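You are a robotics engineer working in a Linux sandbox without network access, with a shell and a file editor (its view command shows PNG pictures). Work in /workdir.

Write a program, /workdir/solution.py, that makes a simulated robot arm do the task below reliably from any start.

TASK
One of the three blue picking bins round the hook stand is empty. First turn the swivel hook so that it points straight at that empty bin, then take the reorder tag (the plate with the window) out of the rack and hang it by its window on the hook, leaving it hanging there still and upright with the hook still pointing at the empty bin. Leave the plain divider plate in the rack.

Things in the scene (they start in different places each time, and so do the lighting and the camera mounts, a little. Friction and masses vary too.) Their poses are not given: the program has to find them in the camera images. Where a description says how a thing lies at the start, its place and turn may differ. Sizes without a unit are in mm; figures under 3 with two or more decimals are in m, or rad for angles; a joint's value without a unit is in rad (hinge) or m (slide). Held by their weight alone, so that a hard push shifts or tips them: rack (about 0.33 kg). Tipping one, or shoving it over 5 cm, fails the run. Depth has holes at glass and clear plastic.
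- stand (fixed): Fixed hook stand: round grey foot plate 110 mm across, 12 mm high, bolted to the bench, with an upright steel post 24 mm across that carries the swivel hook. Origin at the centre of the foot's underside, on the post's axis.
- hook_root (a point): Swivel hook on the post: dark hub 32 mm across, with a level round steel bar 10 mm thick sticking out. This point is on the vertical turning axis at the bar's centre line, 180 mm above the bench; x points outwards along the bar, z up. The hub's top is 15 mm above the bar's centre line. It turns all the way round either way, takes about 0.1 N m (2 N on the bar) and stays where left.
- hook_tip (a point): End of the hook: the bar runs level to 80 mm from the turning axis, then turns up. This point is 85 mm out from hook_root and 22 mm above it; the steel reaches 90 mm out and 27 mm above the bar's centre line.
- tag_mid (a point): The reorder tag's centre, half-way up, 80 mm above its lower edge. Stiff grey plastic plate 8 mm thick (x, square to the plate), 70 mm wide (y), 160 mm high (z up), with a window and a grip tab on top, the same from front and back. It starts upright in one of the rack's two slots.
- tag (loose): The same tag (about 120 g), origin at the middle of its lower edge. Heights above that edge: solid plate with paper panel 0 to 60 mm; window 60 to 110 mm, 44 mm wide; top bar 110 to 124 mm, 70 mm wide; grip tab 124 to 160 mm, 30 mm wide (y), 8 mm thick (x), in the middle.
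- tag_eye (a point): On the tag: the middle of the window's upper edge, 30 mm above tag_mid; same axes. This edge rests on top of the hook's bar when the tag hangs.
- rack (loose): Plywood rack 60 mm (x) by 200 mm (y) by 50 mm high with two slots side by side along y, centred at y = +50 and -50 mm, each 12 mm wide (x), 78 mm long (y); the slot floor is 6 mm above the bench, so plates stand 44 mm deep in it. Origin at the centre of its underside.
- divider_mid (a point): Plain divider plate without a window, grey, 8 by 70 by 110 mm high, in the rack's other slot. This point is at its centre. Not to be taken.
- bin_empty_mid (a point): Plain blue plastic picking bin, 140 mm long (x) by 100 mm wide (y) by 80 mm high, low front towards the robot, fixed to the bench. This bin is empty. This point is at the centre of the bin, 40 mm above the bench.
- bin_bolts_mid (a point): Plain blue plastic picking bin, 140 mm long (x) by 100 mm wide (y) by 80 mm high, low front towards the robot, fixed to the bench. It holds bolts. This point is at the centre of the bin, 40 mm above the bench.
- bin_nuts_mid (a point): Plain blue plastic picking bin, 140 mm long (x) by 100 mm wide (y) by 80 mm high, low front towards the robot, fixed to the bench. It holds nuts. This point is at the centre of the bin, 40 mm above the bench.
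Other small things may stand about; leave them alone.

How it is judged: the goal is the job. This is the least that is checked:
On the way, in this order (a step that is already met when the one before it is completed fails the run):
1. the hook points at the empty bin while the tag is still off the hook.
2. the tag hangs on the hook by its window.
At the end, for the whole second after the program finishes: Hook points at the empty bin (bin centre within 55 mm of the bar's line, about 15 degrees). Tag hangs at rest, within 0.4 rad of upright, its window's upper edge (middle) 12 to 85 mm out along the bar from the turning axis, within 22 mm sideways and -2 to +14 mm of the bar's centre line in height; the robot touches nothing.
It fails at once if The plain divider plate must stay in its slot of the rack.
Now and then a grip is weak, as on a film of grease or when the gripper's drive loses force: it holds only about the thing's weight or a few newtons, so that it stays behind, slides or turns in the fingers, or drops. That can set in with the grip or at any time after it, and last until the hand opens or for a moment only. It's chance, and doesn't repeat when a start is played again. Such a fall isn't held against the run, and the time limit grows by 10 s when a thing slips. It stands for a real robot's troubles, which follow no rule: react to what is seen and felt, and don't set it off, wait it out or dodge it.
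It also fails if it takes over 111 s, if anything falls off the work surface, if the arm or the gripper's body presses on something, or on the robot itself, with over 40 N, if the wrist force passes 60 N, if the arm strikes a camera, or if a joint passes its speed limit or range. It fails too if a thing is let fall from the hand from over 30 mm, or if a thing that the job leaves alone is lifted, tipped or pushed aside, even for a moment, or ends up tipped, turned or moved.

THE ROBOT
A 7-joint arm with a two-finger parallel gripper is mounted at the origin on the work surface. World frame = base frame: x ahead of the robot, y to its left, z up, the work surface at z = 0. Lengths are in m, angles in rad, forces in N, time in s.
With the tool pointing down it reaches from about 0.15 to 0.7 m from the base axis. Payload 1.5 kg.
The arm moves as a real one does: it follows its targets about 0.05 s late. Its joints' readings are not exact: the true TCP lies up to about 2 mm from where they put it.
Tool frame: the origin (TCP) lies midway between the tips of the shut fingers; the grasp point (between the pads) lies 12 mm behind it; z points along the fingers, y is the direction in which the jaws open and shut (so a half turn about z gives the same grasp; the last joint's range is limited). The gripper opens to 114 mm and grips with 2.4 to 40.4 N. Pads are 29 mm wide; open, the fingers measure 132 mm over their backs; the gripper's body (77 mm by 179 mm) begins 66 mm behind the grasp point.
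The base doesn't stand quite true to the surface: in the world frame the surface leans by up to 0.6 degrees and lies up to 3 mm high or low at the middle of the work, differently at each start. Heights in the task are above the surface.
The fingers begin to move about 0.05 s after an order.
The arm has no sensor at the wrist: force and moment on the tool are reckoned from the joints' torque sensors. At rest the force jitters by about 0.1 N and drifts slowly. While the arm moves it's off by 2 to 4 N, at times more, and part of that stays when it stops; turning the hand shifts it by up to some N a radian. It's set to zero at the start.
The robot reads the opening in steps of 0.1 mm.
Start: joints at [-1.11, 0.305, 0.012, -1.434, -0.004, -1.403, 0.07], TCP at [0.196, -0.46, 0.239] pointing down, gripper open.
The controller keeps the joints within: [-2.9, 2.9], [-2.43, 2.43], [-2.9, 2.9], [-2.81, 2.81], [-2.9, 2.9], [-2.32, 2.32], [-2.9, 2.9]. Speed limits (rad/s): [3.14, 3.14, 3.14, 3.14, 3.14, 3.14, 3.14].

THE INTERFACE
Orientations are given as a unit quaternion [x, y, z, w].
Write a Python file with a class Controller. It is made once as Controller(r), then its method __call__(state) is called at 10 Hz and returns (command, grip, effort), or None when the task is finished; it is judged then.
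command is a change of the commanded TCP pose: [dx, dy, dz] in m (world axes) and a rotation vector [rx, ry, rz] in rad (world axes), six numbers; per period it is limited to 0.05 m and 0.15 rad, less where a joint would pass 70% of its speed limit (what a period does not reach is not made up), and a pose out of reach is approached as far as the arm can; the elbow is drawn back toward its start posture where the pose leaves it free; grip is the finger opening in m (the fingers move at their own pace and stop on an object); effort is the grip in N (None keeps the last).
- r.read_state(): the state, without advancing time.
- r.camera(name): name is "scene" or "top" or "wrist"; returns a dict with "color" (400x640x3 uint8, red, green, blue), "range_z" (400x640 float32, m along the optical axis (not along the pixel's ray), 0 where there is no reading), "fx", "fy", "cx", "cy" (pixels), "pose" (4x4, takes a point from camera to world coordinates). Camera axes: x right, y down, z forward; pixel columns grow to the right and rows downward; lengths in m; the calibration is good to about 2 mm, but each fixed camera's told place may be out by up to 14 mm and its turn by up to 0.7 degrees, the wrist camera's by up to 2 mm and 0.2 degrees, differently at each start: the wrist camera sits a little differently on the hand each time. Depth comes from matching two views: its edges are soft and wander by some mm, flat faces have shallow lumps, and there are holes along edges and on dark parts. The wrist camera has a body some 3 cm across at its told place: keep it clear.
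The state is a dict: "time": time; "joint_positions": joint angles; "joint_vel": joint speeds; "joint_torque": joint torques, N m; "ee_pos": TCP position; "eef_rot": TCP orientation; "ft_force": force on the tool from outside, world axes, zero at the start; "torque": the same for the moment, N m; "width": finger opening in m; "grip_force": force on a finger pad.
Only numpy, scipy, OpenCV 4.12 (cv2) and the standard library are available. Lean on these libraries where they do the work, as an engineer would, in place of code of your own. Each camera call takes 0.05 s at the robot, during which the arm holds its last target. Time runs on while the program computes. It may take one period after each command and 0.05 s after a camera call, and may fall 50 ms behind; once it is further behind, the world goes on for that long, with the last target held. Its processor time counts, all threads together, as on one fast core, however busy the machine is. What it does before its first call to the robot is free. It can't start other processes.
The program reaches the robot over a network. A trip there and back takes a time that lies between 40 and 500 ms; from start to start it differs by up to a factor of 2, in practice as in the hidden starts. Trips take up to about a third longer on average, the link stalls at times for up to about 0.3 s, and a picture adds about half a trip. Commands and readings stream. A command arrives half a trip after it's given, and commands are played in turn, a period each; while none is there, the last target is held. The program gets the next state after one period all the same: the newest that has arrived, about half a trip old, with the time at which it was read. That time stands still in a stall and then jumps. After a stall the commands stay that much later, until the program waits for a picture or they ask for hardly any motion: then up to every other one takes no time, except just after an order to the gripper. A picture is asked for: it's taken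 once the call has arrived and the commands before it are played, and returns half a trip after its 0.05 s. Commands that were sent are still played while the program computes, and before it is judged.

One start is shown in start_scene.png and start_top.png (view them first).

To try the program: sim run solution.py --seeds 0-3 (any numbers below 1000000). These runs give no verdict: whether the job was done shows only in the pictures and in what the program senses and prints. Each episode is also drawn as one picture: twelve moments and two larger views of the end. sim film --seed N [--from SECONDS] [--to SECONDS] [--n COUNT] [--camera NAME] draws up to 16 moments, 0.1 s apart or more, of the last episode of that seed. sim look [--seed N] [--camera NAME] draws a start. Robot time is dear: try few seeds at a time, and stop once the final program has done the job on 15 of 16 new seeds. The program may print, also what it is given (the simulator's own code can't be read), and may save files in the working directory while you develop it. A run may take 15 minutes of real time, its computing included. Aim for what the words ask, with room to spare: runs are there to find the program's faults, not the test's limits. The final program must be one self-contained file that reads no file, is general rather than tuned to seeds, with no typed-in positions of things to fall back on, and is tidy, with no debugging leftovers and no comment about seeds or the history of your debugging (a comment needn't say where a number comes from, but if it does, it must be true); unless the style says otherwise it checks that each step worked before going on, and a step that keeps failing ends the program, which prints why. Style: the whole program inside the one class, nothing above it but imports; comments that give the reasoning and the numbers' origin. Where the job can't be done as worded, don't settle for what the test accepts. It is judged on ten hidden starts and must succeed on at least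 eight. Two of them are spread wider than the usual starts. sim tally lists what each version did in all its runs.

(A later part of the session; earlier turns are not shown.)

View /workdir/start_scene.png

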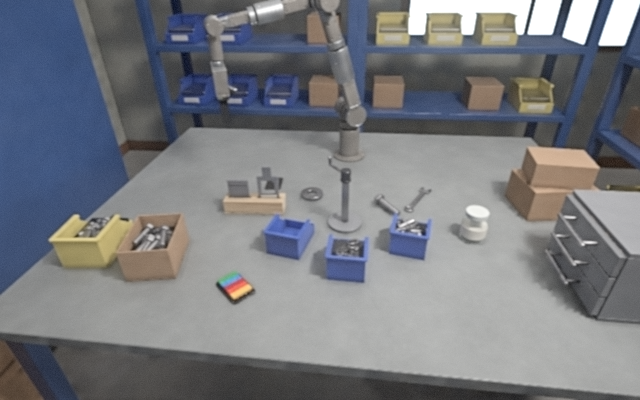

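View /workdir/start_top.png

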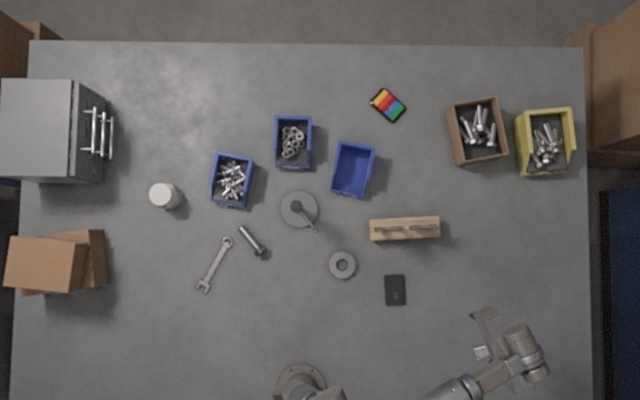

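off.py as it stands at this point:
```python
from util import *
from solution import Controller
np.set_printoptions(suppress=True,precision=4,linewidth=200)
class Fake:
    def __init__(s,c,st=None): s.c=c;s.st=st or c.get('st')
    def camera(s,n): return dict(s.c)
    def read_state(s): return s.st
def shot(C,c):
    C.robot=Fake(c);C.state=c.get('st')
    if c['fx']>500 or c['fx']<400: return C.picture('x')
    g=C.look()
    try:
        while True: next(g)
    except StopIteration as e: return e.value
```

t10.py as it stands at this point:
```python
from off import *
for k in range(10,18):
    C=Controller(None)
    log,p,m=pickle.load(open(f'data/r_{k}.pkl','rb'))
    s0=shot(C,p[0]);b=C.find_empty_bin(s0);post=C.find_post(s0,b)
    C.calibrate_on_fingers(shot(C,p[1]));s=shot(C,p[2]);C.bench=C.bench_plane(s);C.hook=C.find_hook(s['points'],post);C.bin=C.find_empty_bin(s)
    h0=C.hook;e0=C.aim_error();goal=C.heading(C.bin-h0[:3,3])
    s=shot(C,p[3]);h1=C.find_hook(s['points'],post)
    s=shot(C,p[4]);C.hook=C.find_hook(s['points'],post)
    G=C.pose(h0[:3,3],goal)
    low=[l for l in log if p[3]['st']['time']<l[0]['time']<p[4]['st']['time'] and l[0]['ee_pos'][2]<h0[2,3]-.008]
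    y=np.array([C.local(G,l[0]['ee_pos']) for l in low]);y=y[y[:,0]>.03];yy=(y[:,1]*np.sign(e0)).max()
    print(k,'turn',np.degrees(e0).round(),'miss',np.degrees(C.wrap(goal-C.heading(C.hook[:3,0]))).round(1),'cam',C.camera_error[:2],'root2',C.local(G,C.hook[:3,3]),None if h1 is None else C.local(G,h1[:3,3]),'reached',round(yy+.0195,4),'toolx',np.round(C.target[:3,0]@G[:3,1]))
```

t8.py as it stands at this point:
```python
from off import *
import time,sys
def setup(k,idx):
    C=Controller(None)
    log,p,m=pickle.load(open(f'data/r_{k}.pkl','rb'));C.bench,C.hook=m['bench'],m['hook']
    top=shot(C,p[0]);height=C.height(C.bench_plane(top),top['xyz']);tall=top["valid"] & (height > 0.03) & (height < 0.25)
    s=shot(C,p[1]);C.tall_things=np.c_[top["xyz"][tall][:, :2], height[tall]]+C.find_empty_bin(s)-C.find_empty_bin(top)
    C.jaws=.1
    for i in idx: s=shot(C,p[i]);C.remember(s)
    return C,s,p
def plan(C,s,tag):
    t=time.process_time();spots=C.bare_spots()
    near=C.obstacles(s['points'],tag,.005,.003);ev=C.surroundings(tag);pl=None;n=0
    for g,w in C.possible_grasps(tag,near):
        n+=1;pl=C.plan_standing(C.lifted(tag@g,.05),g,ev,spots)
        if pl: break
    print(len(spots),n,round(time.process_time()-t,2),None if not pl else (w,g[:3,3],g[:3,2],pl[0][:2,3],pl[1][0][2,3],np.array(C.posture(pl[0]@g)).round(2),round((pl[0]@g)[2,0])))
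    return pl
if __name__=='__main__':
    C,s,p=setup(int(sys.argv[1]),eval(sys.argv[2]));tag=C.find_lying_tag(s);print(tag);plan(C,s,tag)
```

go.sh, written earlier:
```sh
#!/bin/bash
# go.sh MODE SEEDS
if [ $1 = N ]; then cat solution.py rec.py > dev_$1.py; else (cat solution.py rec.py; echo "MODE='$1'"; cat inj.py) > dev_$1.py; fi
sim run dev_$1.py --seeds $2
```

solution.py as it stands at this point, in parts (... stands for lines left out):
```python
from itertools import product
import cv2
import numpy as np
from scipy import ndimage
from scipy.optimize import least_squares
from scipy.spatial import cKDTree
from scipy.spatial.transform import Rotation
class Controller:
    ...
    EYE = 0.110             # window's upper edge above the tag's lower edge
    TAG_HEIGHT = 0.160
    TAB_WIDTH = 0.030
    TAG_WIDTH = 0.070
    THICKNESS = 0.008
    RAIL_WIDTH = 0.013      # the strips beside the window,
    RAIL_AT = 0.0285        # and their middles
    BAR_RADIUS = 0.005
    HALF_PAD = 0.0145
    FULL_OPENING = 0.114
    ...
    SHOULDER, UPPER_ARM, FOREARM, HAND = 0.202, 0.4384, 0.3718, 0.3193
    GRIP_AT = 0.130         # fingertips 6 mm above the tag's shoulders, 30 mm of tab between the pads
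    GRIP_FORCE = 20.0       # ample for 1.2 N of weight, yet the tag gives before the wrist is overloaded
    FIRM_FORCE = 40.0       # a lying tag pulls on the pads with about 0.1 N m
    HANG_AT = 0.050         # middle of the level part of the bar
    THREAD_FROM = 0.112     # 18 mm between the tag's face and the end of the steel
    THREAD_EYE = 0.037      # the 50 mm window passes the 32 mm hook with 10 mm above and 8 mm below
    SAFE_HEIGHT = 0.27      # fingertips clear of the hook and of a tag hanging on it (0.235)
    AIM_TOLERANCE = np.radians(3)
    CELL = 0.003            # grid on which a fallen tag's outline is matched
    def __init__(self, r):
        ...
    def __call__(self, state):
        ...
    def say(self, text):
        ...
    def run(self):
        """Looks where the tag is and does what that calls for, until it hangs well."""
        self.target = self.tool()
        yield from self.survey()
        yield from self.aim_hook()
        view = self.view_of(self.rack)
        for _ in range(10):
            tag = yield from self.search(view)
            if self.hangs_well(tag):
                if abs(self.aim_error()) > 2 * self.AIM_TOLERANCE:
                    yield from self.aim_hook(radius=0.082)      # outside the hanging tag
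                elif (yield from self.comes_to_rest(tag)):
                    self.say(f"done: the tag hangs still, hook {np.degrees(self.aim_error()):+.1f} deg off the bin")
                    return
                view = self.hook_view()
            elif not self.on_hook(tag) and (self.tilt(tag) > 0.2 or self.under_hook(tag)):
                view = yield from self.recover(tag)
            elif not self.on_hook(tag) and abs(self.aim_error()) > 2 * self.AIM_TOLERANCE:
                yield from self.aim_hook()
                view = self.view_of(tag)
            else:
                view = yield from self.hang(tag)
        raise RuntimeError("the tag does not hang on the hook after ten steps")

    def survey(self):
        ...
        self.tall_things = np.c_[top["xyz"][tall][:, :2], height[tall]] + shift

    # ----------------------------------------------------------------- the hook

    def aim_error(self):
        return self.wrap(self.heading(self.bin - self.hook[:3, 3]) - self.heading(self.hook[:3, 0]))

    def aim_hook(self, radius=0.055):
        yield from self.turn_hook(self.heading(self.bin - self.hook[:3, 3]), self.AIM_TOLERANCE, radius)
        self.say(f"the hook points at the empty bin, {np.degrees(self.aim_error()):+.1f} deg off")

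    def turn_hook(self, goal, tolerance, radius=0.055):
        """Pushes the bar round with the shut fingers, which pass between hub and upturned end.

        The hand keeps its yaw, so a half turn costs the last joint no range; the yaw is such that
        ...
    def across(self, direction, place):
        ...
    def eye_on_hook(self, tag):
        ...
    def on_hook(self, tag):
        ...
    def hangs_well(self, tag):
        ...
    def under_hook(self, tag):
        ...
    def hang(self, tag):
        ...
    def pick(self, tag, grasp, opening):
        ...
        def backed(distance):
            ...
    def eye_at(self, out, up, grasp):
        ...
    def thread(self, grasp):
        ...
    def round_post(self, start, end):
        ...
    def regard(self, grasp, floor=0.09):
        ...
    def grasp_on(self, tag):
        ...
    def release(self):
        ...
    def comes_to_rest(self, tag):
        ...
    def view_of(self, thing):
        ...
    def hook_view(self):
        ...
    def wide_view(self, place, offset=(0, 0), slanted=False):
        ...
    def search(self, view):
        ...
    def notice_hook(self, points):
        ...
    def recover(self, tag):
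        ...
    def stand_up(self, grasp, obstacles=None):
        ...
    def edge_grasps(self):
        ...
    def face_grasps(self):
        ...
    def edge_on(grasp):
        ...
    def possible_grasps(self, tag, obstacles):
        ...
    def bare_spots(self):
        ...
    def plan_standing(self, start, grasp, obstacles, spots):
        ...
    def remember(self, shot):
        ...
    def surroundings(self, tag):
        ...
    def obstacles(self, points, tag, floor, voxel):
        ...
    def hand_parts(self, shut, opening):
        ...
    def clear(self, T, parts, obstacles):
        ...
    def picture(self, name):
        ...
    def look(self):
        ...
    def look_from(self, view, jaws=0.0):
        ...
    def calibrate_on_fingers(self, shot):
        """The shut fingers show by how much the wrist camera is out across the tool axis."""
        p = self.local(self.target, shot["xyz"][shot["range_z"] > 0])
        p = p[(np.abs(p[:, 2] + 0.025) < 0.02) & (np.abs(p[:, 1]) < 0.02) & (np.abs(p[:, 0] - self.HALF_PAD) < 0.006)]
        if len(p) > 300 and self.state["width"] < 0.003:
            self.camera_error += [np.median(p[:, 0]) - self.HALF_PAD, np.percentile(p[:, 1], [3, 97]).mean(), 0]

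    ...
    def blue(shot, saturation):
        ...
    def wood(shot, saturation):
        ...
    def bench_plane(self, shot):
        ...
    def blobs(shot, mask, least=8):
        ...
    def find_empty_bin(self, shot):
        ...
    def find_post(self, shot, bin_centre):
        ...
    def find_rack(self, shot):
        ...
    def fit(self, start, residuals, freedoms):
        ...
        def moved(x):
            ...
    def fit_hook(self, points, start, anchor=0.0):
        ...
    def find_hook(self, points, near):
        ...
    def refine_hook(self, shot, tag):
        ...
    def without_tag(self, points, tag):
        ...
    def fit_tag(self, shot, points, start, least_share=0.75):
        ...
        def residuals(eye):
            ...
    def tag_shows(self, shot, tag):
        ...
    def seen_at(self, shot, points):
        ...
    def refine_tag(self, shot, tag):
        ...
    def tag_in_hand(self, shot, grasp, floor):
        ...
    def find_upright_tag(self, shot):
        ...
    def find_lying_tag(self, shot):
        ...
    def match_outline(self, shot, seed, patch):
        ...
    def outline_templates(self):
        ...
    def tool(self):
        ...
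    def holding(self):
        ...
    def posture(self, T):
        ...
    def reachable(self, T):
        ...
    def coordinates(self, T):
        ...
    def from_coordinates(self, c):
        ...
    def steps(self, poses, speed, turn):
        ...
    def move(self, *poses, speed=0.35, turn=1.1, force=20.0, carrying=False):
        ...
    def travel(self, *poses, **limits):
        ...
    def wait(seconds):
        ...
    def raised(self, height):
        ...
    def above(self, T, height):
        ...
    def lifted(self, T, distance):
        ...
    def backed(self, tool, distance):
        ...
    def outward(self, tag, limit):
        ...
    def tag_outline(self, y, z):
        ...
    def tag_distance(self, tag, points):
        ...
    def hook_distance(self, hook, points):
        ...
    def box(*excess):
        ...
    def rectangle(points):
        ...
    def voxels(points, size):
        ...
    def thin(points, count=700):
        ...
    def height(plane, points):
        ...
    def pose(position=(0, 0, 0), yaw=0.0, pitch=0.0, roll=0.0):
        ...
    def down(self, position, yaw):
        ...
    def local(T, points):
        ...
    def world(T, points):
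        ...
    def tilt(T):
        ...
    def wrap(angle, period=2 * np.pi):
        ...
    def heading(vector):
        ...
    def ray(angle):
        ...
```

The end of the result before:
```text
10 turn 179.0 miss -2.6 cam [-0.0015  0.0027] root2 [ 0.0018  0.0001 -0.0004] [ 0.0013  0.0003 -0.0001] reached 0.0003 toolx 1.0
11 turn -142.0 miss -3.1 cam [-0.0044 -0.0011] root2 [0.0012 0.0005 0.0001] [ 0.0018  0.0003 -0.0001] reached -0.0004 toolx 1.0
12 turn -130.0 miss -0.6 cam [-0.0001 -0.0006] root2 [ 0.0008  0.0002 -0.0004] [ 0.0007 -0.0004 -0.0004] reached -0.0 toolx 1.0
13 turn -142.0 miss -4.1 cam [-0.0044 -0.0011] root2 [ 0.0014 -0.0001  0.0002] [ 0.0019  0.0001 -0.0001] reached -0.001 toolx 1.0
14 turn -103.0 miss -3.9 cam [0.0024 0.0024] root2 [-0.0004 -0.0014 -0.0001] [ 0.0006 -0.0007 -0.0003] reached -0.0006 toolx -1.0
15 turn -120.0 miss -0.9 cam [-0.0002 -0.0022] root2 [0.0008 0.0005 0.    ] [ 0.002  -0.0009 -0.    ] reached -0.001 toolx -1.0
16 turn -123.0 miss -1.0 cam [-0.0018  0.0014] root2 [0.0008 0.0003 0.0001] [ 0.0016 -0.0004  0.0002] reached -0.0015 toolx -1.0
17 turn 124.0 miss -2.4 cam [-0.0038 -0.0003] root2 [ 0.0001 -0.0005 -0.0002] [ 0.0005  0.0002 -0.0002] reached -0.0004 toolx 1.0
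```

```bash
cd /workdir; cat > t10.py <<'E'
from off import *
rows=[]
for k in range(18):
    C=Controller(None)
    log,p,m=pickle.load(open(f'data/r_{k}.pkl','rb'))
    if len(p)<5: continue
    s0=shot(C,p[0]);b=C.find_empty_bin(s0);post=C.find_post(s0,b)
    s=shot(C,p[1]);C.bench=C.bench_plane(s);C.calibrate_on_fingers(s);cam=C.camera_error.copy();C.camera_error[:]=0
    for i in range(2,7):
        low=[l for l in log if p[i-1]['st']['time']<l[0]['time']<p[i]['st']['time'] and l[0]['ee_pos'][2]<.172 and l[0]['width']<.002]
        if len(low)<3: continue
        s=shot(C,p[i]);h=C.find_hook(s['points'],post);tx=np.round(C.target[:3,0]@h[:3,1])
        C.calibrate_on_fingers(s);cam2=C.camera_error.copy();C.camera_error[:]=0
        y=np.array([C.local(h,l[0]['ee_pos']) for l in low[-14:]]);y=y[y[:,0]>.03];j=abs(y[:,1]).argmin();yy=y[j,1]
        # error of seen bar along tool x
        err=-(yy-np.sign(yy)*.0195)*tx
        print(k,i,'cam',cam[0].round(4),cam2[0].round(4),'err',err.round(4),'side',np.sign(yy)*tx,'tx',tx);rows.append((cam[0],np.sign(yy)*tx,tx,1,err))
r=np.array(rows);w=np.linalg.lstsq(r[:,:4],r[:,4],rcond=None)[0];print(w,(r[:,:4]@w-r[:,4]).std())
E
python3 t10.py
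```

```text
0 2 cam -0.0018 -0.0021 err -0.0018 side -1.0 tx -1.0
1 2 cam -0.001 -0.0015 err -0.0005 side 1.0 tx 1.0
3 2 cam -0.0015 0.0002 err -0.0001 side -1.0 tx 1.0
4 2 cam -0.0017 -0.0007 err -0.0007 side -1.0 tx 1.0
5 2 cam -0.0001 0.0 err -0.0007 side -1.0 tx -1.0
6 2 cam -0.0017 -0.0016 err -0.0013 side -1.0 tx 1.0
Traceback (most recent call last):
  File "/workdir/t10.py", line 10, in <module>
    low=[l for l in log if p[i-1]['st']['time']<l[0]['time']<p[i]['st']['time'] and l[0]['ee_pos'][2]<.172 and l[0]['width']<.002]
                                                             ~^^^
IndexError: list index out of range
```

```bash
cd /workdir; sed -i 's/range(2,7)/range(2,min(7,len(p)))/' t10.py; python3 t10.py
```

```text
0 2 cam -0.0018 -0.0021 err -0.0018 side -1.0 tx -1.0
1 2 cam -0.001 -0.0015 err -0.0005 side 1.0 tx 1.0
3 2 cam -0.0015 0.0002 err -0.0001 side -1.0 tx 1.0
4 2 cam -0.0017 -0.0007 err -0.0007 side -1.0 tx 1.0
5 2 cam -0.0001 0.0 err -0.0007 side -1.0 tx -1.0
6 2 cam -0.0017 -0.0016 err -0.0013 side -1.0 tx 1.0
7 2 cam -0.0015 -0.0016 err -0.0014 side -1.0 tx -1.0
8 2 cam 0.001 -0.0005 err 0.0004 side 1.0 tx -1.0
9 3 cam -0.0038 -0.0016 err -0.0024 side 1.0 tx 1.0
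9 4 cam -0.0038 -0.0018 err -0.0021 side -1.0 tx 1.0
9 5 cam -0.0038 -0.0031 err -0.0021 side -1.0 tx 1.0
10 4 cam -0.0015 0.0015 err 0.0006 side -1.0 tx 1.0
11 4 cam -0.0044 -0.0016 err -0.0015 side 1.0 tx 1.0
11 6 cam -0.0044 -0.0016 err -0.0013 side 1.0 tx 1.0
12 4 cam -0.0001 -0.0009 err 0.0006 side 1.0 tx 1.0
13 4 cam -0.0044 -0.0016 err -0.0017 side 1.0 tx 1.0
13 6 cam -0.0044 -0.0016 err -0.0016 side 1.0 tx 1.0
14 4 cam 0.0024 0.0006 err 0.0003 side -1.0 tx -1.0
14 6 cam 0.0024 0.0011 err 0.0001 side -1.0 tx -1.0
15 4 cam -0.0002 -0.0001 err -0.0004 side -1.0 tx -1.0
16 4 cam -0.0018 -0.0009 err -0.0015 side -1.0 tx -1.0
17 4 cam -0.0038 -0.0016 err -0.0016 side -1.0 tx 1.0
[ 0.5024  0.0001  0.0004 -0.0001] 0.00043497931521068546
```

```bash
cd /workdir; python3 - <<'E'
exec(open('ed.py').read())
rep('''        """The shut fingers show by how much the wrist camera is out across the tool axis."""
''','''        """The shut fingers show by how much the wrist camera is out across the tool axis.

        Half of what is seen counts: checked against pushes on the bar, the rest is lumps in the depth.
        """
''')
rep('''            self.camera_error += [np.median(p[:, 0]) - self.HALF_PAD, np.percentile(p[:, 1], [3, 97]).mean(), 0]
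''','''            seen = [np.median(p[:, 0]) - self.HALF_PAD, np.percentile(p[:, 1], [3, 97]).mean(), 0]
            self.camera_error = (self.camera_error + seen) / 2
''')
rep('''    def aim_hook(self, radius=0.055):
        yield from self.turn_hook(self.heading(self.bin - self.hook[:3, 3]), self.AIM_TOLERANCE, radius)
''','''    def aim_hook(self, tolerance=AIM_TOLERANCE, radius=0.055):
        yield from self.turn_hook(self.heading(self.bin - self.hook[:3, 3]), tolerance, radius)
''')
rep('''self.aim_hook(radius=0.082)      # outside''','''self.aim_hook(1.5 * self.AIM_TOLERANCE, radius=0.082)     # outside''')
save()
E
./go.sh C 11; ./go.sh B2 15-17
```

```text
seed 11: ran (44.27 s, 1.1 s of it while the program computed)
  peaks (forces smoothed over 0.04 s; joint_speed as a share of its limit): {'wrist_N': 4.83, 'joint_speed': 0.71}
  printed:
     11.9 s  the hook points at the empty bin, -1.4 deg off
     19.8 s  the tag is in the hand
     22.2 s  INJECT
     23.8 s  the tag has slipped out of the hand
     25.5 s  the tag has fallen and leans 91 deg from upright
     42.7 s  giving up: there is no bare place within reach to stand the tag
    saved 18
seed 11 drawn, picture: /workdir/pics/film_22_11.png
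1 run
seed 15: ran (43.93 s, 1.09 s of it while the program computed)
  peaks (forces smoothed over 0.04 s; joint_speed as a share of its limit): {'wrist_N': 5.63, 'joint_speed': 0.45}
  printed:
     11.5 s  the hook points at the empty bin, -1.9 deg off
     18.8 s  the tag is in the hand
     20.9 s  INJECT
     21.9 s  the tag has slipped out of the hand
     24.1 s  the tag has fallen and leans 90 deg from upright
     42.4 s  giving up: there is no bare place within reach to stand the tag
    saved 20
seed 16: ran (35.33 s, 1.49 s of it while the program computed)
  peaks (forces smoothed over 0.04 s; joint_speed as a share of its limit): {'wrist_N': 4.64, 'joint_speed': 0.52}
  printed:
     11.1 s  the hook points at the empty bin, -0.7 deg off
     17.9 s  the tag is in the hand
     20.1 s  INJECT
     21.3 s  the tag has slipped out of the hand
     23.6 s  the tag has fallen and leans 85 deg from upright
     33.4 s  giving up: the tag lies where the hand cannot get a grip on it
    saved 19
seed 17: ran (64.42 s, 1.13 s of it while the program computed)
  peaks (forces smoothed over 0.04 s; joint_speed as a share of its limit): {'wrist_N': 8.3, 'joint_speed': 0.5}
  printed:
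      9.6 s  the hook points at the empty bin, -1.1 deg off
     16.6 s  the tag is in the hand
     18.3 s  INJECT
     19.2 s  the tag has slipped out of the hand
     21.4 s  the tag has fallen and leans 90 deg from upright
     41.5 s  the tag is set down upright
     51.0 s  the tag is in the hand
     63.0 s  done: the tag hangs still, hook -2.2 deg off the bin
    saved 21
seed 15 drawn, picture: /workdir/pics/film_25_15.png
seed 16 drawn, picture: /workdir/pics/film_25_16.png
seed 17 drawn, picture: /workdir/pics/film_25_17.png
3 run
```

```bash
cd /workdir; python3 - <<'E'
from off import *
ims=[]
for k in (18,20,19):
    log,p,m=pickle.load(open(f'data/r_{k}.pkl','rb'));print(k,len(p),[(round(l[0]['time'],1),int(abs(l[0]['joint_vel']).argmax()),l[0]['joint_positions'].round(1)) for l in log if abs(l[0]['joint_vel']).max()>1.8])
    ims.append(np.hstack([cv2.resize(c['color'][...,::-1],(512,320)) for c in p[-3:]]))
cv2.imwrite('m.png',np.vstack(ims))
E
```

View /workdir/m.png

```text
18 16 [(13.5, 6, array([-0.1,  0.4,  0.1, -1.3, -0. , -1.5,  0.9]))]
20 14 []
19 13 []
```

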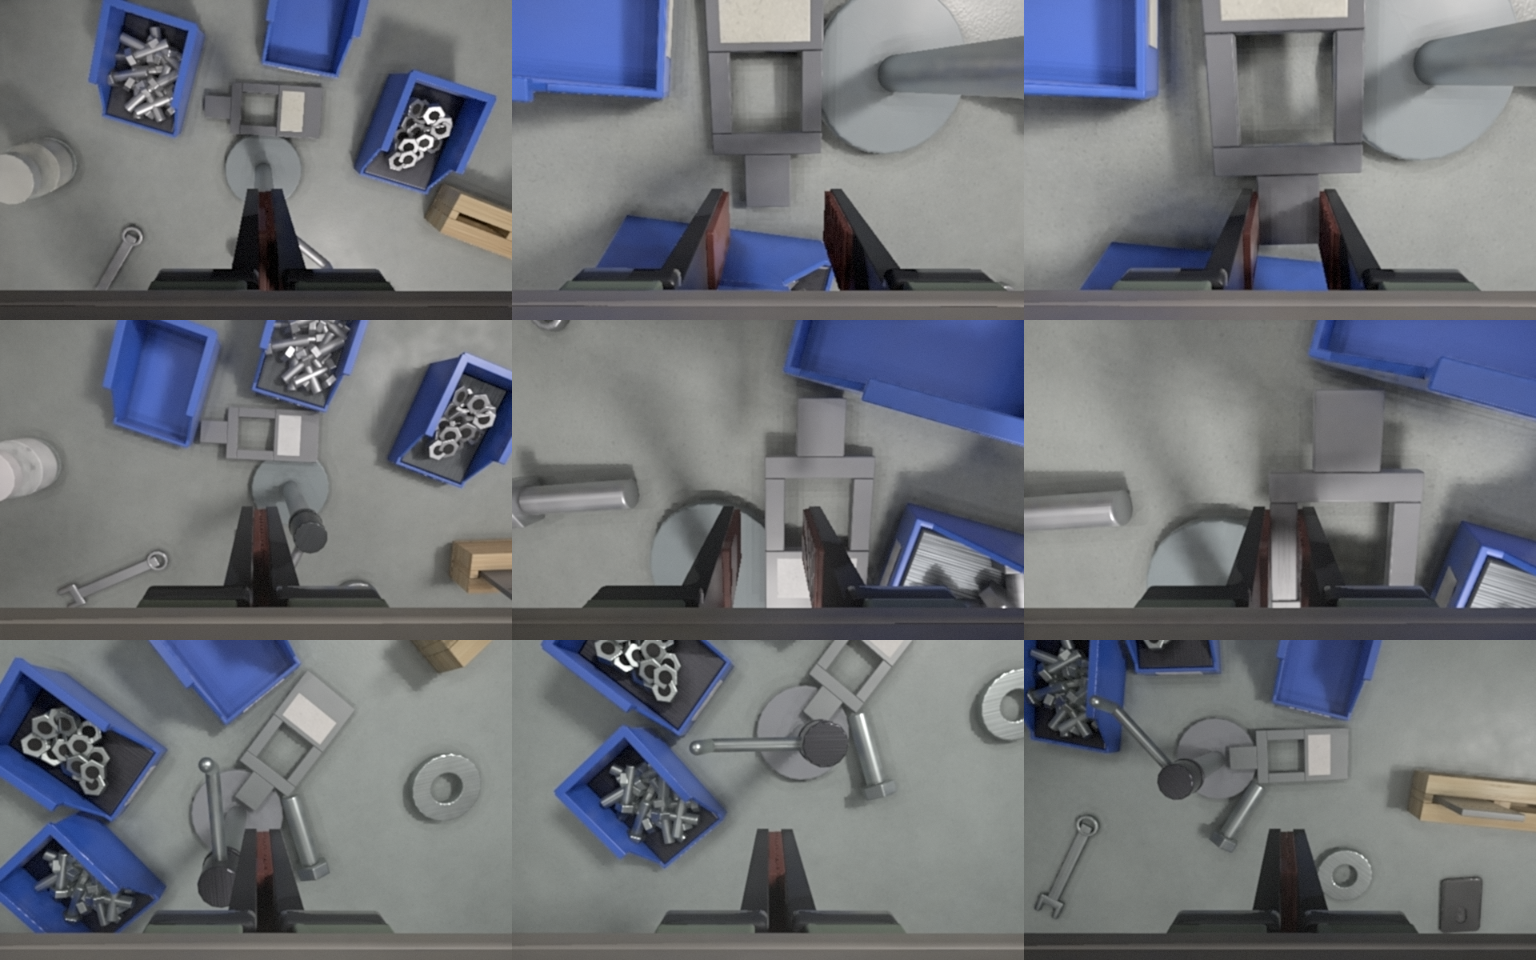

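```bash
cd /workdir; cat > t11.py <<'E'
from t8 import *
C,s,p=setup(19,[2,5,9,12]);tag=C.find_lying_tag(s);print(C.local(C.hook,C.world(tag,[[0,0,0],[0,0,.16]])));plan(C,s,tag)
near=C.obstacles(s['points'],tag,.005,.003)
names='f1 f2 car body flange cam wrist'.split()
for cost,g,w in C.edge_grasps():
    T=tag@g
    if C.tilt(T)>np.pi-.4: print(w,g[:3,3],g[:3,2].round(2),C.reachable(T),[n for n,q in zip(names,C.hand_parts(w,w+.018)) if not C.clear(T,[q],near)])
E
OMP_NUM_THREADS=1 python3 t11.py | head -90
```

```text
[[-0.1117 -0.1387 -0.1747]
 [-0.0136 -0.0131 -0.1597]]
26 6 1.03 None
0.03 [-0.0107  0.      0.143 ] [-0.97 -0.   -0.26] True ['f1', 'f2', 'car', 'body', 'flange', 'cam', 'wrist']
0.03 [-0.0107  0.      0.143 ] [-0.97  0.   -0.26] True ['f1', 'f2', 'car', 'body', 'flange', 'cam', 'wrist']
0.03 [-0.0145  0.      0.1435] [-1. -0. -0.] True ['f1', 'f2', 'flange', 'wrist']
0.03 [-0.0145  0.      0.1435] [-1.  0. -0.] True ['f1', 'f2', 'flange', 'cam', 'wrist']
0.03 [-0.0042  0.      0.143 ] [-0.97 -0.   -0.26] True ['f1', 'f2', 'car', 'body', 'flange', 'cam', 'wrist']
0.03 [-0.0042  0.      0.143 ] [-0.97  0.   -0.26] True ['f1', 'f2', 'car', 'body', 'flange', 'cam', 'wrist']
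0.03 [-0.008   0.      0.1435] [-1. -0. -0.] True ['f1', 'f2', 'flange']
0.03 [-0.008   0.      0.1435] [-1.  0. -0.] True ['f1', 'f2', 'flange', 'cam']
0.03 [0.0008 0.     0.1411] [-0.97 -0.   -0.26] True ['car', 'body', 'flange', 'cam', 'wrist']
0.03 [0.0008 0.     0.1411] [-0.97  0.   -0.26] True ['car', 'body', 'flange', 'cam', 'wrist']
0.03 [-0.003   0.      0.1435] [-1. -0. -0.] True ['f2', 'flange']
0.03 [-0.003   0.      0.1435] [-1.  0. -0.] True ['f1', 'flange', 'cam']
0.07 [-0.0107  0.      0.108 ] [-0.97 -0.   -0.26] True ['f1', 'f2', 'body', 'flange', 'wrist']
0.07 [-0.0107  0.      0.108 ] [-0.97  0.   -0.26] True ['f1', 'f2', 'body', 'flange', 'cam', 'wrist']
0.07 [-0.0145  0.      0.1085] [-1. -0. -0.] True ['f1', 'f2']
0.07 [-0.0145  0.      0.1085] [-1.  0. -0.] True ['f1', 'f2', 'cam']
0.07 [-0.0042  0.      0.108 ] [-0.97 -0.   -0.26] True ['f2', 'body', 'flange', 'wrist']
0.07 [-0.0042  0.      0.108 ] [-0.97  0.   -0.26] True ['f1', 'body', 'flange', 'cam', 'wrist']
0.07 [-0.008   0.      0.1085] [-1. -0. -0.] True ['f2']
0.07 [-0.008   0.      0.1085] [-1.  0. -0.] True ['f1', 'cam']
0.07 [0.0008 0.     0.1061] [-0.97 -0.   -0.26] True ['f2', 'body', 'flange', 'wrist']
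0.07 [0.0008 0.     0.1061] [-0.97  0.   -0.26] True ['f1', 'body', 'flange', 'cam', 'wrist']
0.07 [-0.003   0.      0.1085] [-1. -0. -0.] True ['f2']
0.07 [-0.003   0.      0.1085] [-1.  0. -0.] True ['f1', 'cam']
0.07 [-0.0107  0.      0.089 ] [-0.97 -0.   -0.26] True ['flange', 'wrist']
0.07 [-0.0107  0.      0.089 ] [-0.97  0.   -0.26] True ['flange', 'cam', 'wrist']
0.07 [-0.0145  0.      0.0895] [-1. -0. -0.] True ['f1', 'f2']
0.07 [-0.0145  0.      0.0895] [-1.  0. -0.] True ['f1', 'f2', 'cam']
0.07 [-0.0042  0.      0.089 ] [-0.97 -0.   -0.26] True ['flange', 'wrist']
0.07 [-0.0042  0.      0.089 ] [-0.97  0.   -0.26] True ['flange', 'cam', 'wrist']
0.07 [-0.008   0.      0.0895] [-1. -0. -0.] True []
0.07 [-0.008   0.      0.0895] [-1.  0. -0.] True ['cam']
0.07 [0.0008 0.     0.0871] [-0.97 -0.   -0.26] True ['wrist']
0.07 [0.0008 0.     0.0871] [-0.97  0.   -0.26] True ['cam', 'wrist']
0.07 [-0.003   0.      0.0895] [-1. -0. -0.] True []
0.07 [-0.003   0.      0.0895] [-1.  0. -0.] True ['cam']
0.013 [-0.0042  0.0285  0.09  ] [-0.97 -0.   -0.26] True ['flange', 'wrist']
0.013 [-0.0042  0.0285  0.09  ] [-0.97  0.   -0.26] True ['flange', 'cam', 'wrist']
0.013 [-0.008   0.0285  0.0905] [-1. -0. -0.] True []
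0.013 [-0.008   0.0285  0.0905] [-1.  0. -0.] True ['cam']
0.013 [0.0008 0.0285 0.0881] [-0.97 -0.   -0.26] True ['wrist']
0.013 [0.0008 0.0285 0.0881] [-0.97  0.   -0.26] True ['cam', 'wrist']
0.013 [-0.003   0.0285  0.0905] [-1. -0. -0.] True []
0.013 [-0.003   0.0285  0.0905] [-1.  0. -0.] True ['cam']
0.013 [-0.0042 -0.0285  0.09  ] [-0.97 -0.   -0.26] True ['flange', 'wrist']
0.013 [-0.0042 -0.0285  0.09  ] [-0.97  0.   -0.26] True ['flange', 'cam', 'wrist']
0.013 [-0.008  -0.0285  0.0905] [-1. -0. -0.] True []
0.013 [-0.008  -0.0285  0.0905] [-1.  0. -0.] True ['cam']
0.013 [ 0.0008 -0.0285  0.0881] [-0.97 -0.   -0.26] True ['wrist']
0.013 [ 0.0008 -0.0285  0.0881] [-0.97  0.   -0.26] True ['cam', 'wrist']
0.013 [-0.003  -0.0285  0.0905] [-1. -0. -0.] True []
0.013 [-0.003  -0.0285  0.0905] [-1.  0. -0.] True ['cam']
```

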